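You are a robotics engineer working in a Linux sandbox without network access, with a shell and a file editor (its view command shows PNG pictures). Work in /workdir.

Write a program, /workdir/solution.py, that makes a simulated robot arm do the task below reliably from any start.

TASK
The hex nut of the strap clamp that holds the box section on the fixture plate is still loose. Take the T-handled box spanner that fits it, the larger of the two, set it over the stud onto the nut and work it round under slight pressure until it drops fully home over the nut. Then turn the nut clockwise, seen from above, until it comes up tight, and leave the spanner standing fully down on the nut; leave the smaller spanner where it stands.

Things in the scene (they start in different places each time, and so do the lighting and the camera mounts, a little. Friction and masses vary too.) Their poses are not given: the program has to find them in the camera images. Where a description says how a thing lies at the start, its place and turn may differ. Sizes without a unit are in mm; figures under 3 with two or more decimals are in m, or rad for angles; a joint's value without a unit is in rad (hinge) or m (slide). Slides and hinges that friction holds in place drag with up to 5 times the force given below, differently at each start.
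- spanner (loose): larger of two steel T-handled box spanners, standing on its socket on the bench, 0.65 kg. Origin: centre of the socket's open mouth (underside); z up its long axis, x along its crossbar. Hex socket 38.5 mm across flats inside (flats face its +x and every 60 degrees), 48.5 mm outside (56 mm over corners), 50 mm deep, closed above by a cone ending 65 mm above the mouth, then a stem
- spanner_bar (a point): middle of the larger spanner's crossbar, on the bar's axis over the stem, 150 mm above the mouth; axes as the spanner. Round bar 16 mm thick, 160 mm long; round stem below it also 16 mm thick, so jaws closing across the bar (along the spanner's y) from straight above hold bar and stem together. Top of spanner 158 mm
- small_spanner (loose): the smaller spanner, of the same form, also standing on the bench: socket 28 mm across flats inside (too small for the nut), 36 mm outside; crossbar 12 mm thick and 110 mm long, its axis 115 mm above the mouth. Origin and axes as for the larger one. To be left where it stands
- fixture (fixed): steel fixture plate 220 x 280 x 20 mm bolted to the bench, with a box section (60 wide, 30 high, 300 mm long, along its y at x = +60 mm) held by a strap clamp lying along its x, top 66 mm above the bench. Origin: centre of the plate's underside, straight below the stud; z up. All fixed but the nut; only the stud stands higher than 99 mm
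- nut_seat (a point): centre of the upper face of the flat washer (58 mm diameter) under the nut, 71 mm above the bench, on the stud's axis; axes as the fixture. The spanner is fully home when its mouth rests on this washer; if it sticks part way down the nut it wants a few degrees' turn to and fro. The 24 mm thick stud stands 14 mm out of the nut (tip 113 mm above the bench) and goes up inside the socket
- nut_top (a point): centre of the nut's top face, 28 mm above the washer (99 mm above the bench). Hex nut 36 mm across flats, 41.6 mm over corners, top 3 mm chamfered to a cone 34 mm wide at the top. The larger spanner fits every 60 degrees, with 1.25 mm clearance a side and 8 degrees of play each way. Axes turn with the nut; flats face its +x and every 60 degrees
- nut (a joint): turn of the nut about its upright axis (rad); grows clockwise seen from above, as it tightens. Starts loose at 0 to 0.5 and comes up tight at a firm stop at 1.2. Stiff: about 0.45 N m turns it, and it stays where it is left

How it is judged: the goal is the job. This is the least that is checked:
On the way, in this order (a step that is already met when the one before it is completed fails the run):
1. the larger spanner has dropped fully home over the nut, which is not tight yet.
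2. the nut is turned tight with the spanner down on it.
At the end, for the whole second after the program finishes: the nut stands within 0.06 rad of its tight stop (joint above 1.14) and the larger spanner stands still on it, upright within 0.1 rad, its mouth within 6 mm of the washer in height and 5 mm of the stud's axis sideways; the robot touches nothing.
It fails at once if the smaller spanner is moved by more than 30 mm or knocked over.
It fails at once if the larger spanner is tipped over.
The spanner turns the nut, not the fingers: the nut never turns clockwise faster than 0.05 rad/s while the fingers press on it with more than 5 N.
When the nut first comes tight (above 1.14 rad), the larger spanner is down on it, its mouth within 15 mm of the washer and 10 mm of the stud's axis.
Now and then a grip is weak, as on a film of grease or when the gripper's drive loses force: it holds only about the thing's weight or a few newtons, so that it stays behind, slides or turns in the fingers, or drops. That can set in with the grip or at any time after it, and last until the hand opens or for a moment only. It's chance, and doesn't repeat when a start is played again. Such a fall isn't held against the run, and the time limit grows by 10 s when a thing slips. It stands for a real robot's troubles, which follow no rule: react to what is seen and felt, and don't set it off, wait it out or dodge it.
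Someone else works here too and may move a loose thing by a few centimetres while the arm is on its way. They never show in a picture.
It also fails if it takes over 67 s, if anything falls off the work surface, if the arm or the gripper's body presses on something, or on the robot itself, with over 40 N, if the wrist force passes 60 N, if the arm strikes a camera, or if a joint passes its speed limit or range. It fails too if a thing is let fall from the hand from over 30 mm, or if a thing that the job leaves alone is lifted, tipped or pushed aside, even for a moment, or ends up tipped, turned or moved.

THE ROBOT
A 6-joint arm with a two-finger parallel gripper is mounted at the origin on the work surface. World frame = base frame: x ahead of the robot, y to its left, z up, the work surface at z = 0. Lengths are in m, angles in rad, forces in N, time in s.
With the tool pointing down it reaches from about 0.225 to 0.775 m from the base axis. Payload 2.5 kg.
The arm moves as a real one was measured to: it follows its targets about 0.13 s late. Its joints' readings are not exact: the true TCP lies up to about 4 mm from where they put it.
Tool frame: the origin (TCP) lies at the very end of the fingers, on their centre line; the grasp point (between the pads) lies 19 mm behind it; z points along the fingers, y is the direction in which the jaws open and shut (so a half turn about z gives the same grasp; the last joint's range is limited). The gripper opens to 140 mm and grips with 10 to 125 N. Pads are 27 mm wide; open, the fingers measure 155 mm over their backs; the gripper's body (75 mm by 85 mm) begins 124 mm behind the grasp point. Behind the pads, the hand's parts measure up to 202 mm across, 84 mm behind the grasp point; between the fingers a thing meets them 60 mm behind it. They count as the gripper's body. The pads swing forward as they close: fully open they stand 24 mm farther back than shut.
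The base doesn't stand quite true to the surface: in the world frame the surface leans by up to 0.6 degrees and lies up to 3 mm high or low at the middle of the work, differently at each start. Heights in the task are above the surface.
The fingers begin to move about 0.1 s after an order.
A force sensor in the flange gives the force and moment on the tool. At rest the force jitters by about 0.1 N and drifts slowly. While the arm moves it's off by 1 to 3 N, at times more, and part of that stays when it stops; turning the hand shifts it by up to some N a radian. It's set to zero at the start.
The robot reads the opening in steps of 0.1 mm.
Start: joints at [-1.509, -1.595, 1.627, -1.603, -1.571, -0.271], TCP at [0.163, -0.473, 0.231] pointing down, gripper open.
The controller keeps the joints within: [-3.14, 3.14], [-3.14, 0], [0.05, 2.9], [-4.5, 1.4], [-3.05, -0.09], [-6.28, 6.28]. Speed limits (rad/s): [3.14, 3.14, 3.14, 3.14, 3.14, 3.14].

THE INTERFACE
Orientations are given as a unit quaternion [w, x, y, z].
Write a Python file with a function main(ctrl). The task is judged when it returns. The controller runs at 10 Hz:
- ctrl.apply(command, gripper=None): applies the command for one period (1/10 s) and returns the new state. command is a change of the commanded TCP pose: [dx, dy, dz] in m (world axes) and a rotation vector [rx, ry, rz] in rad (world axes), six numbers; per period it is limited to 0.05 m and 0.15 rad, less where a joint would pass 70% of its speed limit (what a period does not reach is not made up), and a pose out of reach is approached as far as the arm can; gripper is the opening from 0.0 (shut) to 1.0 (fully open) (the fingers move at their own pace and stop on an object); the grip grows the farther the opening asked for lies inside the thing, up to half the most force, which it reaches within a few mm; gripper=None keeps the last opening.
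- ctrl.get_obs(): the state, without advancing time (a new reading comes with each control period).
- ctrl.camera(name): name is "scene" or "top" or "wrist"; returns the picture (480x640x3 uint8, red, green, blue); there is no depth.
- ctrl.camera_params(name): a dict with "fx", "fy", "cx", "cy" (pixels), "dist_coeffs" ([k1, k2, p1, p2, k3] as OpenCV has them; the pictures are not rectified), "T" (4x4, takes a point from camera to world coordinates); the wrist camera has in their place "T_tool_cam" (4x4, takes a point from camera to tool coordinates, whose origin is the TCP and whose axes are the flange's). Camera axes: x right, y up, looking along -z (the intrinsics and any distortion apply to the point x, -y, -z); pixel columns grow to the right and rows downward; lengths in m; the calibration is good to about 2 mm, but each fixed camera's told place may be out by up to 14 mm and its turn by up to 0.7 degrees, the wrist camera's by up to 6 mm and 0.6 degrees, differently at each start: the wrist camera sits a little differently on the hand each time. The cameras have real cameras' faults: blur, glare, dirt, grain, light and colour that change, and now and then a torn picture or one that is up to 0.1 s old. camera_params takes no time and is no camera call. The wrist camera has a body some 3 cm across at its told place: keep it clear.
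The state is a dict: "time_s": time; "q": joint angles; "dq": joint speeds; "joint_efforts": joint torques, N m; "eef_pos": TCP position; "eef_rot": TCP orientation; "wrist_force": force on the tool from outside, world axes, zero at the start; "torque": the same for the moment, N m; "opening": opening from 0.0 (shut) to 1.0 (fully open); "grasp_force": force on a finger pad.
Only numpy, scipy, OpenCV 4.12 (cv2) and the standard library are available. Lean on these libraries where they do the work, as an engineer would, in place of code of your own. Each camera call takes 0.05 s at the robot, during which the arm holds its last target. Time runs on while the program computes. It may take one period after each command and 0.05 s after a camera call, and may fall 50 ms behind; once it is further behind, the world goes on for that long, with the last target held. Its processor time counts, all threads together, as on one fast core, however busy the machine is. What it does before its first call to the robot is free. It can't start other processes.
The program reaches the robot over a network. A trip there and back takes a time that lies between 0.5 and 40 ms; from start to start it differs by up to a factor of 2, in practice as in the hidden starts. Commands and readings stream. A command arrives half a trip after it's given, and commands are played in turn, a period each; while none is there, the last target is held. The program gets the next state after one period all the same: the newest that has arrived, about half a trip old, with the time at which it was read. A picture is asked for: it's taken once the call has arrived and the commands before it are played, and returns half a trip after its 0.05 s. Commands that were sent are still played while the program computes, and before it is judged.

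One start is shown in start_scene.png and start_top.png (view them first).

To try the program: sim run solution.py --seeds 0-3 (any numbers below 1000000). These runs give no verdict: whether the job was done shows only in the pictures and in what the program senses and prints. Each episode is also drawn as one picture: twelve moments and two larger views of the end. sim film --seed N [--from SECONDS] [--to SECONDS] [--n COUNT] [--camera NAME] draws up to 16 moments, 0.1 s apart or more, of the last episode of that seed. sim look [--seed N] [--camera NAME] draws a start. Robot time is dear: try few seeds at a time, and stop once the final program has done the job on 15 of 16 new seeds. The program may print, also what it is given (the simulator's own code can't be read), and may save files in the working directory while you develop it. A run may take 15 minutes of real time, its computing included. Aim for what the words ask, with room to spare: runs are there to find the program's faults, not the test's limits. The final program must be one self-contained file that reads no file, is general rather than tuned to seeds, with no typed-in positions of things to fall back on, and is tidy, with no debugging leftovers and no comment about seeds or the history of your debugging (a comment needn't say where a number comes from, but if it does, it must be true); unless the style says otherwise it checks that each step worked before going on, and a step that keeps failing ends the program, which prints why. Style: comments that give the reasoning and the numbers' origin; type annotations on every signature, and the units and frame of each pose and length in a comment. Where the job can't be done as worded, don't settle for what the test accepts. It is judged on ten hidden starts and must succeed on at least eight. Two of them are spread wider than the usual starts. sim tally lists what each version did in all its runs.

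View /workdir/start_scene.png

View /workdir/start_top.png

```bash
cd /workdir; ls -la; sim --help; sim run --help; sim film --help; sim look --help; nproc; python3 -c "import cv2,scipy,numpy;print(cv2.__version__,scipy.__version__,numpy.__version__)"; python3 -c "import matplotlib"
```

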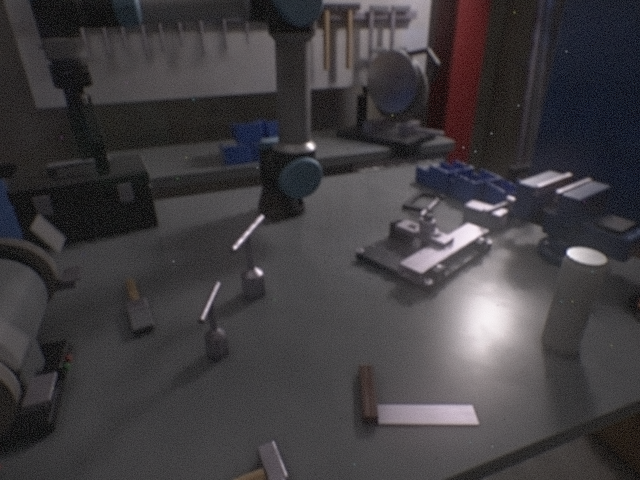

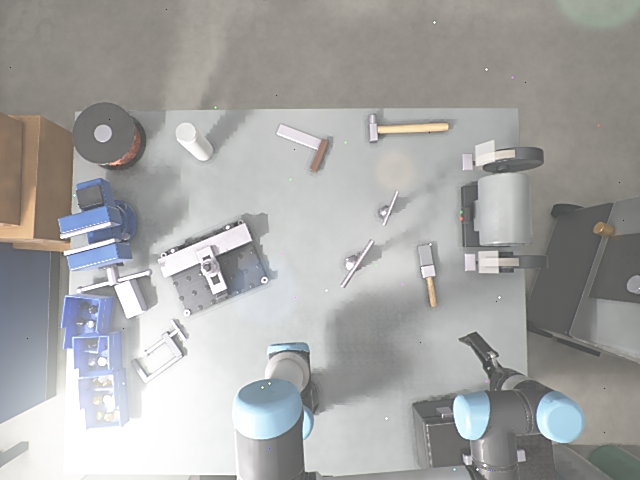

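```text
total 824
drwxr-xr-x  3 agent agent   4096 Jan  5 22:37 .
drwxr-xr-x 23 root  root    4096 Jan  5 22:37 ..
drwxr-xr-x  2 agent agent   4096 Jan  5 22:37 pics
-rw-r--r--  1 agent agent 517403 Jan  1  1970 start_scene.png
-rw-r--r--  1 agent agent 307564 Jan  1  1970 start_top.png
usage: sim [-h] {run,look,film,tally} ...

positional arguments:
  {run,look,film,tally}

options:
  -h, --help            show this help message and exit
usage: sim run [-h] [--seeds SEEDS] [--film] program

positional arguments:
  program

options:
  -h, --help     show this help message and exit
  --seeds SEEDS
  --film
usage: sim film [-h] [--seed SEED] [--from START] [--to STOP] [--n N]
                [--camera CAMERA]

options:
  -h, --help       show this help message and exit
  --seed SEED
  --from START
  --to STOP
  --n N
  --camera CAMERA
usage: sim look [-h] [--seed SEED] [--camera CAMERA]

options:
  -h, --help       show this help message and exit
  --seed SEED
  --camera CAMERA
4
4.12.0 1.16.1 2.3.5
Traceback (most recent call last):
  File "<string>", line 1, in <module>
    import matplotlib
ModuleNotFoundError: No module named 'matplotlib'
```

```bash
cd /workdir; mkdir -p data; cat > probe0.py <<'E'
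import numpy as np, cv2, pickle, os, time
def main(ctrl):
    d={'obs':ctrl.get_obs()}
    for n in ['scene','top','wrist']:
        d[n+'_p']=ctrl.camera_params(n)
        d[n]=[ctrl.camera(n) for i in range(3)]
    k=len([f for f in os.listdir('data') if f.startswith('s_')])
    pickle.dump(d,open('data/s_%d.pkl'%int(abs(d['top_p']['T'][0][3])*1e8),'wb'))
    print(int(abs(d['top_p']['T'][0][3])*1e8),os.getcwd())
    for n in ['scene','top','wrist']: print(d[n+'_p'])
    print(d['obs'], ctrl.get_obs()['time_s'])
E
time sim run probe0.py --seeds 0-1; ls data pics; sim look --seed 2 --camera top; sim tally
```

```text
seed 0: ran (1.87 s)
  peaks (forces smoothed over 0.04 s; joint_speed as a share of its limit): {'wrist_N': 0.02, 'joint_speed': 0.0}
  printed:
    42073461 /workdir
    {'fx': 429.8, 'fy': 429.6, 'cx': 320.5, 'cy': 239.9, 'dist_coeffs': array([-0.028 ,  0.0185,  0.    ,  0.    ,  0.    ]), 'T': array([[ 0.36862719, -0.47681374,  0.79797409,  1.21114563],
           [ 0.92948568,  0.17700999, -0.32361063, -0.34546096],
           [ 0.01305261,  0.86099716,  0.50844224,  0.5841743 ],
           [ 0.        ,  0.        ,  0.        ,  1.        ]])}
    {'fx': 393.66, 'fy': 392.64, 'cx': 311.07, 'cy': 241.75, 'dist_coeffs': array([-0.05142,  0.05377, -0.00019,  0.00067, -0.01749]), 'T': array([[-0.01304138,  0.99784213, -0.06435065,  0.42073461],
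           [-0.99990688, -0.01327286, -0.00317095, -0.06474046],
           [-0.00401823,  0.0643033 ,  0.99792231,  1.25437673],
           [ 0.        ,  0.        ,  0.        ,  1.        ]])}
    {'fx': 392.17, 'fy': 391.62, 'cx': 323.92, 'cy': 243.78, 'dist_coeffs': array([-5.228e-02,  5.812e-02, -8.000e-05,  1.440e-03, -1.937e-02]), 'T_tool_cam': array([[ 1.27883779e-03,  9.67808576e-01,  2.51684178e-01,
             8.15593681e-02],
           [ 9.99999177e-01, -1.21130562e-03, -4.23247795e-04,
             9.26911528e-03],
           [-1.04756386e-04,  2.51684512e-01, -9.67809328e-01,
            -2.23611607e-01],
           [ 0.00000000e+00,  0.00000000e+00,  0.00000000e+00,
             1.00000000e+00]])}
    {'time_s': 0.0, 'q': array([-1.509336, -1.594512,  1.62726 , -1.603488, -1.5708  , -0.27138 ]), 'dq': array([ 1.73239692e-03, -1.15206964e-03, -3.68194146e-03, -1.59719383e-03,
           -3.20275478e-03,  1.56815240e-05]), 'joint_efforts': array([-3.56177826e-02, -2.21650394e+01, -2.36993047e+01, -2.71404721e+00,
           -2.04659777e-02,  2.68384191e-02]), 'eef_pos': array([ 0.16333206, -0.47255234,  0.23117393]), 'eef_rot': array([-2.07358564e-05,  8.14471849e-01, -5.80203073e-01, -1.91461308e-05]), 'wrist_force': array([0., 0., 0.]), 'torque': array([-6.67417568e-05, -9.39077840e-04,  5.68057952e-04]), 'grasp_force': 0.0, 'opening': 0.9999428571428571} 0.5667
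seed 1: ran (1.86 s)
  peaks (forces smoothed over 0.04 s; joint_speed as a share of its limit): {'wrist_N': 0.02, 'joint_speed': 0.0}
  printed:
    40360978 /workdir
    {'fx': 429.8, 'fy': 429.6, 'cx': 320.5, 'cy': 239.9, 'dist_coeffs': array([-0.028 ,  0.0185,  0.    ,  0.    ,  0.    ]), 'T': array([[ 0.39408672, -0.43981185,  0.80700756,  1.22171215],
           [ 0.91903509,  0.18057561, -0.35038115, -0.36099003],
           [ 0.0083759 ,  0.87974882,  0.47536497,  0.5311632 ],
           [ 0.        ,  0.        ,  0.        ,  1.        ]])}
    {'fx': 393.66, 'fy': 392.64, 'cx': 311.07, 'cy': 241.75, 'dist_coeffs': array([-0.05142,  0.05377, -0.00019,  0.00067, -0.01749]), 'T': array([[-0.01993136,  0.99756026, -0.0669049 ,  0.40360978],
           [-0.99977846, -0.02033903, -0.00541758, -0.0434717 ],
           [-0.00676514,  0.06678209,  0.99774465,  1.26703198],
           [ 0.        ,  0.        ,  0.        ,  1.        ]])}
    {'fx': 392.17, 'fy': 391.62, 'cx': 323.92, 'cy': 243.78, 'dist_coeffs': array([-5.228e-02,  5.812e-02, -8.000e-05,  1.440e-03, -1.937e-02]), 'T_tool_cam': array([[ 1.27883779e-03,  9.67808576e-01,  2.51684178e-01,
             8.15595251e-02],
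           [ 9.99999177e-01, -1.21130562e-03, -4.23247795e-04,
             9.26755334e-03],
           [-1.04756386e-04,  2.51684512e-01, -9.67809328e-01,
            -2.23609098e-01],
           [ 0.00000000e+00,  0.00000000e+00,  0.00000000e+00,
             1.00000000e+00]])}
    {'time_s': 0.0, 'q': array([-1.509288, -1.594488,  1.627212, -1.603524, -1.570788, -0.271284]), 'dq': array([-5.88819094e-04,  6.65945818e-04, -3.52130834e-03,  4.13870922e-05,
            4.09300049e-03,  3.30246694e-03]), 'joint_efforts': array([  0.26235533, -22.49319434, -23.64988899,  -2.6932218 ,
             0.06956181,   0.06227724]), 'eef_pos': array([ 0.16336078, -0.47257532,  0.23118958]), 'eef_rot': array([-1.19206453e-06,  8.14457924e-01, -5.80222621e-01,  4.39157938e-06]), 'wrist_force': array([0., 0., 0.]), 'torque': array([0.01088445, 0.00725588, 0.00410138]), 'grasp_force': 0.0, 'opening': 0.9999428571428571} 0.5583
2 run
data:
s_40360978.pkl
s_42073461.pkl

pics:
picture: /workdir/pics/look_1.png
version 1, probe0.py: 2 runs, on seeds 0-1; peak wrist force 0 N, highest fall 0 mm, largest shift of a thing to be left alone 0 mm
The program as it stands hasn't run.

real	0m6.461s
user	0m0.024s
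sys	0m0.008s
```

```bash
cd /workdir; for s in 3 4 5 6 7 8 9 10 11 12 13; do sim look --seed $s --camera top; done; python3 -c "
import cv2,numpy as np
im=[cv2.imread('pics/look_%d.png'%i) for i in range(1,13)]
print(im[0].shape)
cv2.imwrite('m1.png',np.vstack([np.hstack(im[i:i+3]) for i in (0,3)]))
cv2.imwrite('m2.png',np.vstack([np.hstack(im[i:i+3]) for i in (6,9)]))
"; sim look --seed 3 --camera wrist
```

View /workdir/m1.png

View /workdir/m2.png

View /workdir/pics/look_13.png

```text
picture: /workdir/pics/look_2.png
picture: /workdir/pics/look_3.png
picture: /workdir/pics/look_4.png
picture: /workdir/pics/look_5.png
picture: /workdir/pics/look_6.png
picture: /workdir/pics/look_7.png
picture: /workdir/pics/look_8.png
picture: /workdir/pics/look_9.png
picture: /workdir/pics/look_10.png
picture: /workdir/pics/look_11.png
picture: /workdir/pics/look_12.png
(480, 640, 3)
picture: /workdir/pics/look_13.png
```

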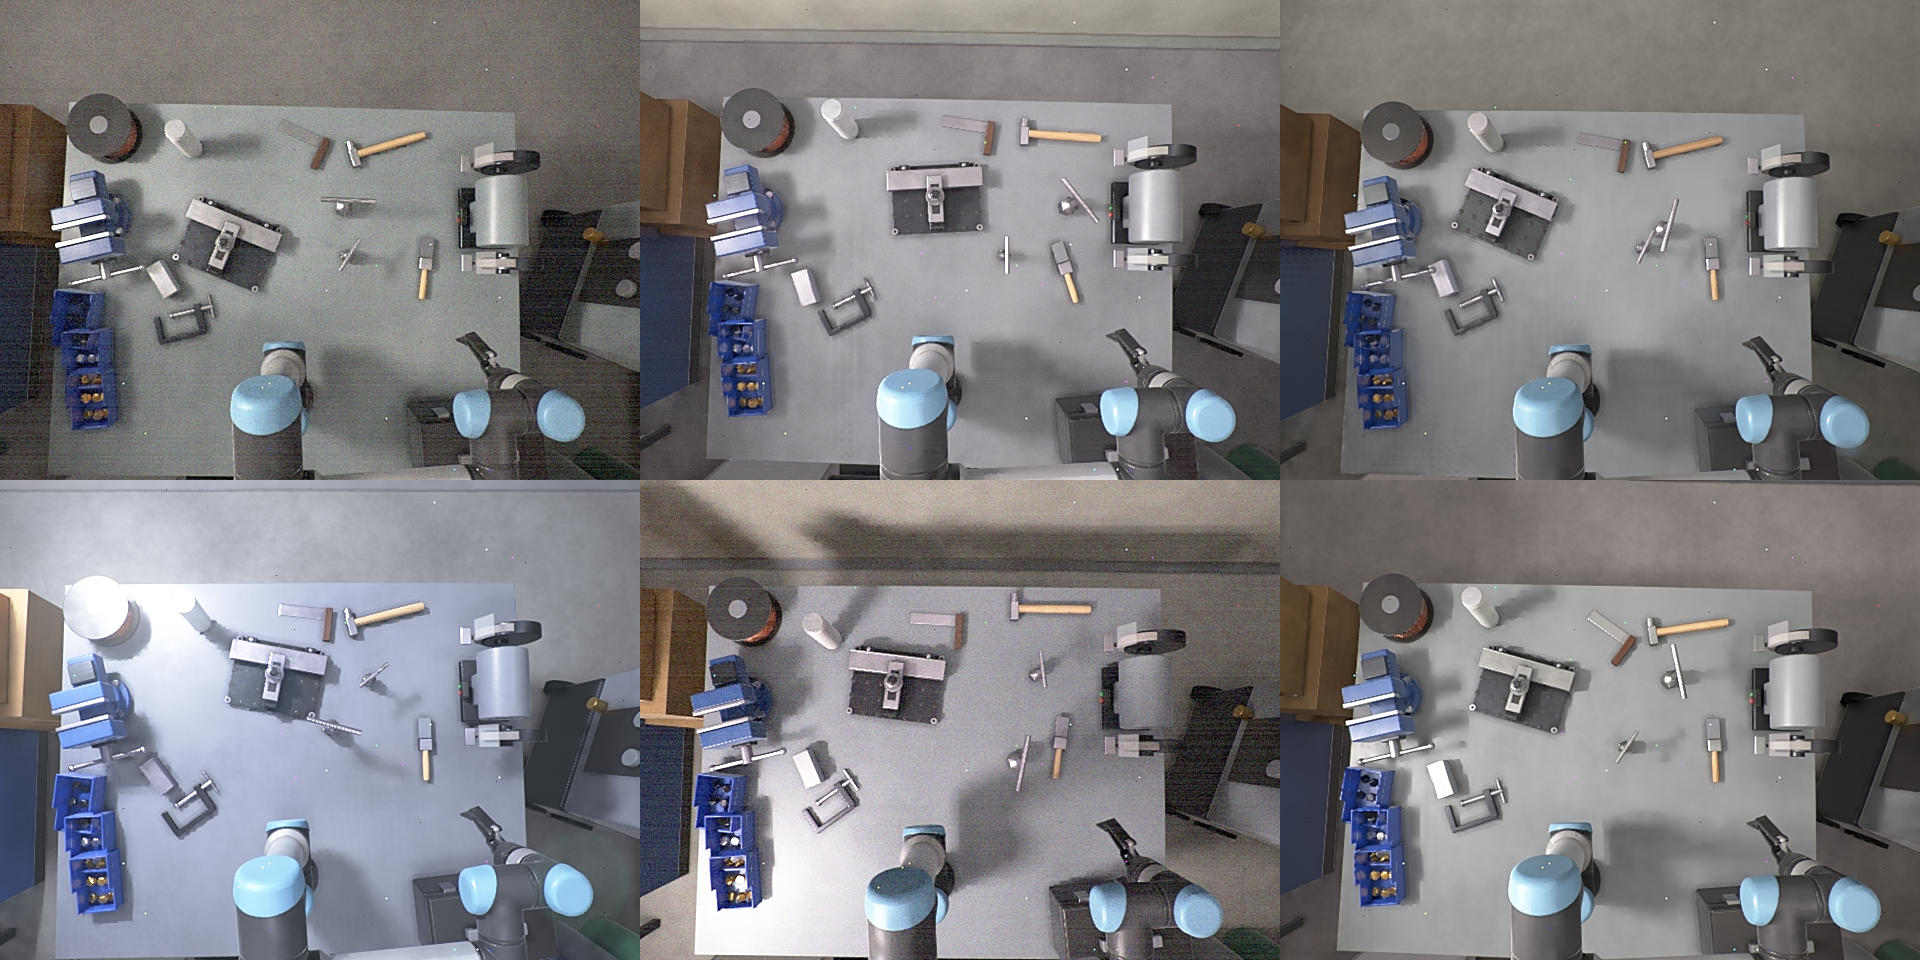

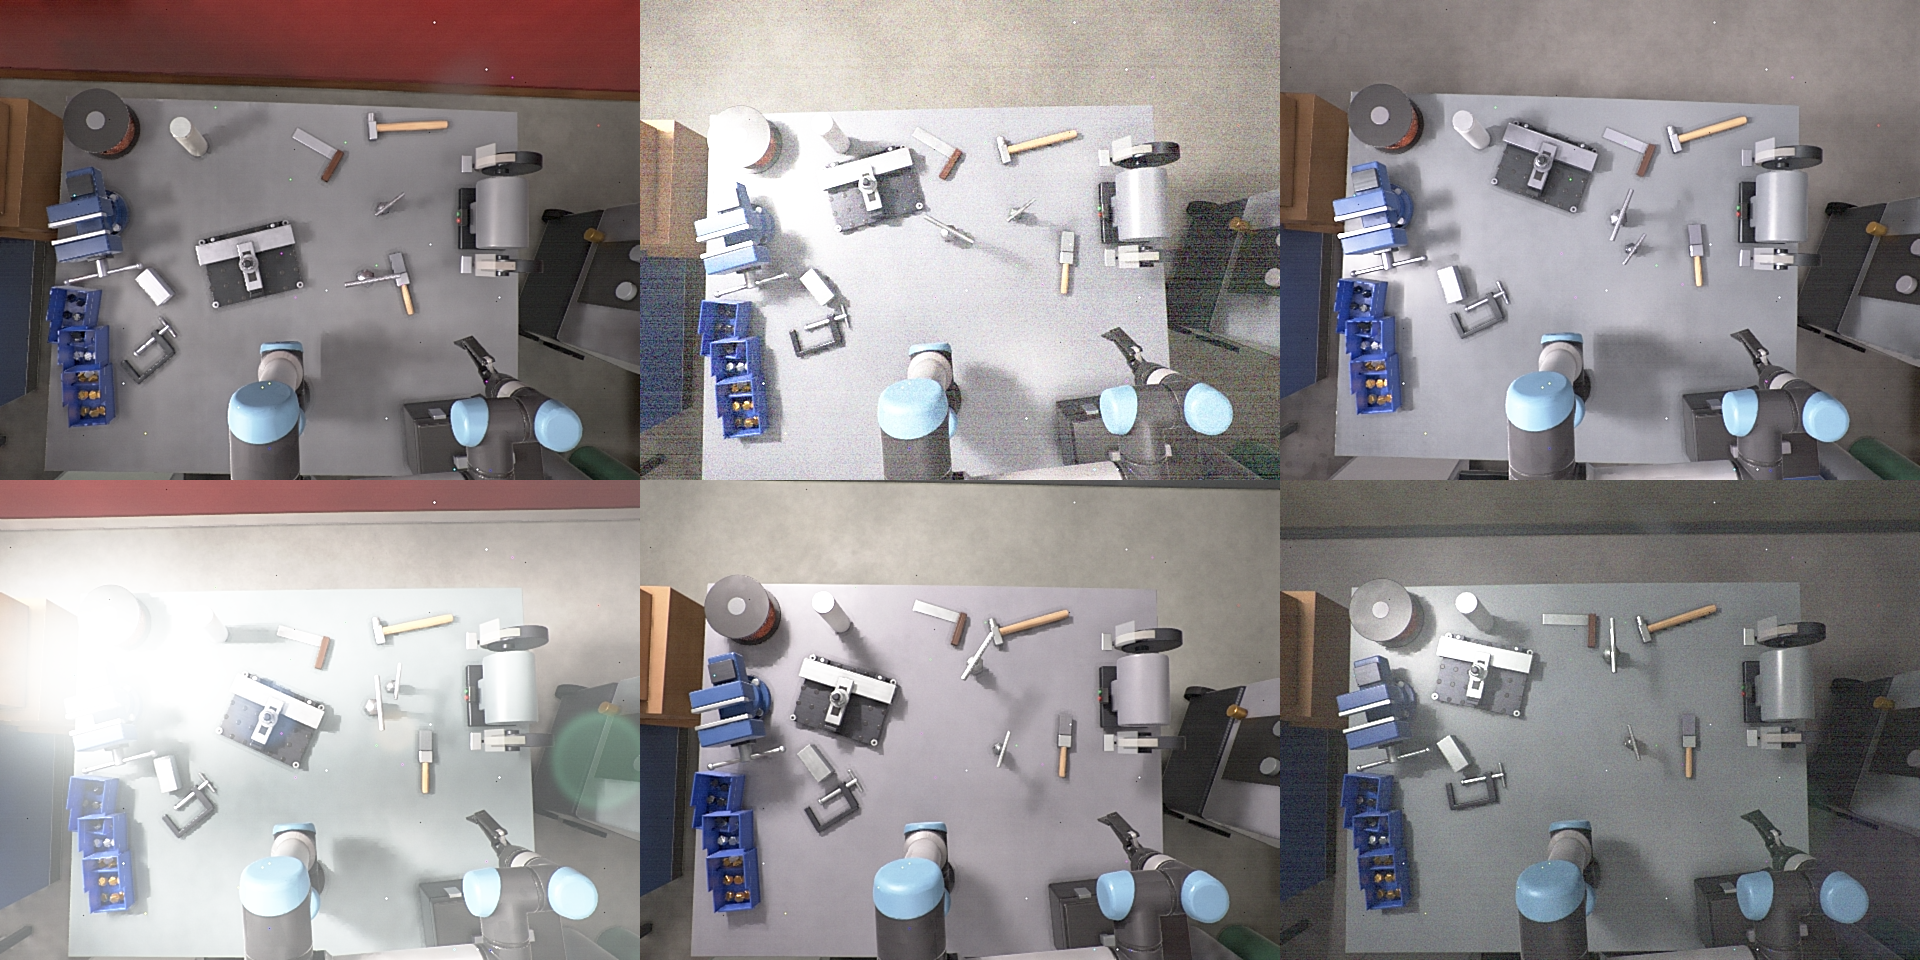

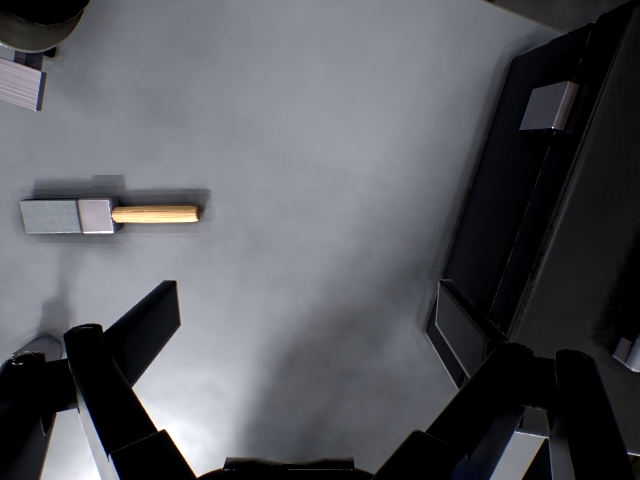

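```bash
cd /workdir; mkdir -p tops; for i in $(seq 1 12); do cp pics/look_$i.png tops/t$((i+1)).png; done; time for s in $(seq 14 49); do p=$(sim look --seed $s --camera top | awk '{print $2}'); mv $p tops/t$s.png; done
cat > vis0.py <<'E'
import numpy as np, cv2
from dataclasses import dataclass
from scipy.spatial.transform import Rotation as Rot
FLIP=np.diag([1.,-1,-1,1])
class View:
    def __init__(s,img,p,T):
        s.gray=cv2.cvtColor(img.astype(np.float32),cv2.COLOR_RGB2GRAY); s.p=p; s.T=T@FLIP
    def project(s,P,T=None):
        T=s.T if T is None else T
        c=(P-T[:3,3])@T[:3,:3]; x=c[...,0]/c[...,2]; y=c[...,1]/c[...,2]
        k1,k2,p1,p2,k3=s.p['dist_coeffs']; r=np.minimum(x*x+y*y,1.5); f=1+r*(k1+r*(k2+r*k3))
        return np.stack([s.p['fx']*(x*f+2*p1*x*y+p2*(r+2*x*x))+s.p['cx'],s.p['fy']*(y*f+p1*(r+2*y*y)+2*p2*x*y)+s.p['cy']],-1)
CELL=0.003
GX=np.arange(0.05,0.98,CELL); GY=np.arange(-0.7,0.7,CELL)
def ortho(v,z):
    X,Y=np.meshgrid(GX,GY); uv=v.project(np.stack([X,Y,np.full_like(X,z)],-1)).astype(np.float32)
    return cv2.remap(v.gray,uv[...,0],uv[...,1],cv2.INTER_LINEAR,borderMode=cv2.BORDER_REPLICATE)
def find_fixture(v):
    o=cv2.resize(ortho(v,0.04),None,fx=.5,fy=.5,interpolation=cv2.INTER_AREA); c=2*CELL
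    n=32; X,Y=np.meshgrid(*[np.arange(-n,n+1)*c]*2); best=(-1,)
    hp=lambda a: cv2.GaussianBlur(a,(0,0),0.8)-cv2.GaussianBlur(a,(0,0),6)
    o=hp(o); o=o/np.sqrt(cv2.GaussianBlur(o*o,(0,0),10)+25)
    for a in np.radians(np.arange(-180,180,6)):
        x=X*np.cos(a)+Y*np.sin(a); y=-X*np.sin(a)+Y*np.cos(a)
        t=np.zeros(X.shape,np.float32); t[(abs(x)<.11)&(abs(y)<.14)]=-1; t[(abs(x-.06)<.03)&(abs(y)<.15)]=.3; t[(abs(x)<.075)&(abs(y)<.022)]=0
        _,m,_,l=cv2.minMaxLoc(cv2.matchTemplate(o,hp(t),cv2.TM_CCOEFF_NORMED))
        best=max(best,(m,GX[0]+(l[0]+n+.25)*c,GY[0]+(l[1]+n+.25)*c,a))
    return best
E
cat > t0.py <<'E'
from vis0 import *
import pickle,time
p=pickle.load(open('data/s_42073461.pkl','rb'))['top_p']
for s in range(2,50):
    v=View(cv2.imread(f'tops/t{s}.png')[...,::-1],p,p['T']); t=time.time()
    print(s,np.round(find_fixture(v),3),round(time.time()-t,2))
ims=[cv2.resize(cv2.imread(f'tops/t{s}.png')[110:330,270:470],None,fx=1.25,fy=1.25,interpolation=cv2.INTER_CUBIC) for s in range(2,50)]
cv2.imwrite('m1.png',np.vstack([np.hstack(ims[i:i+8]) for i in range(0,48,8)]))
E
python3 t0.py
```

View /workdir/m1.png

```text
2 [ 0.695  0.502  0.208 -0.419] 0.05
3 [ 0.771  0.64  -0.014  0.   ] 0.04
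4 [ 0.743  0.598  0.214 -0.419] 0.04
5 [ 0.654  0.646  0.052 -0.209] 0.04
6 [ 0.735  0.622  0.112 -0.105] 0.04
7 [ 0.752  0.61   0.154 -0.314] 0.04
8 [0.805 0.436 0.13  0.209] 0.04
9 [0.521 0.676 0.19  0.314] 0.05
10 [ 0.722  0.742  0.082 -0.314] 0.04
11 [ 0.739  0.508  0.064 -0.419] 0.04
12 [ 0.618  0.574  0.28  -0.314] 0.04
13 [ 0.526  0.658  0.286 -0.209] 0.04
14 [0.6   0.598 0.148 0.314] 0.04
15 [ 0.538  0.658  0.214 -0.419] 0.04
16 [ 0.744  0.46   0.064 -0.105] 0.04
17 [ 0.743  0.694  0.016 -0.105] 0.04
18 [ 0.661  0.67   0.04  -0.419] 0.04
19 [ 0.549  0.538  0.256 -0.419] 0.04
20 [0.718 0.598 0.16  0.   ] 0.04
21 [ 0.68   0.64   0.184 -0.419] 0.04
22 [0.753 0.592 0.04  0.105] 0.04
23 [ 0.621  0.688  0.238 -0.419] 0.04
24 [ 0.775  0.508 -0.02   0.   ] 0.04
25 [ 0.718  0.55   0.052 -0.105] 0.04
26 [0.697 0.466 0.106 0.105] 0.04
27 [ 0.809  0.622 -0.014 -0.209] 0.04
28 [ 0.76   0.604  0.058 -0.419] 0.04
29 [ 0.677  0.538  0.13  -0.209] 0.04
30 [0.699 0.502 0.022 0.105] 0.04
31 [ 0.73   0.628  0.094 -0.105] 0.04
32 [ 0.614  0.532  0.208 -0.105] 0.05
33 [ 0.581  0.52   0.184 -0.209] 0.04
34 [0.795 0.562 0.052 0.105] 0.04
35 [0.595 0.496 0.202 0.419] 0.04
36 [ 0.755  0.514  0.112 -0.105] 0.05
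37 [0.767 0.472 0.094 0.209] 0.05
38 [ 0.726  0.502 -0.02   0.105] 0.04
39 [ 0.74   0.634  0.202 -0.209] 0.04
40 [ 0.787  0.538  0.076 -0.419] 0.04
41 [0.49  0.55  0.256 0.314] 0.04
42 [0.675 0.496 0.046 0.105] 0.04
43 [0.727 0.49  0.022 0.314] 0.04
44 [0.727 0.628 0.034 0.419] 0.04
45 [0.666 0.466 0.16  0.314] 0.04
46 [ 0.698  0.664 -0.044  0.105] 0.04
47 [ 0.614  0.658  0.262 -0.314] 0.05
48 [0.755 0.658 0.034 0.105] 0.04
49 [0.591 0.628 0.166 0.105] 0.04

real	1m29.612s
user	0m1.146s
sys	0m0.384s
```

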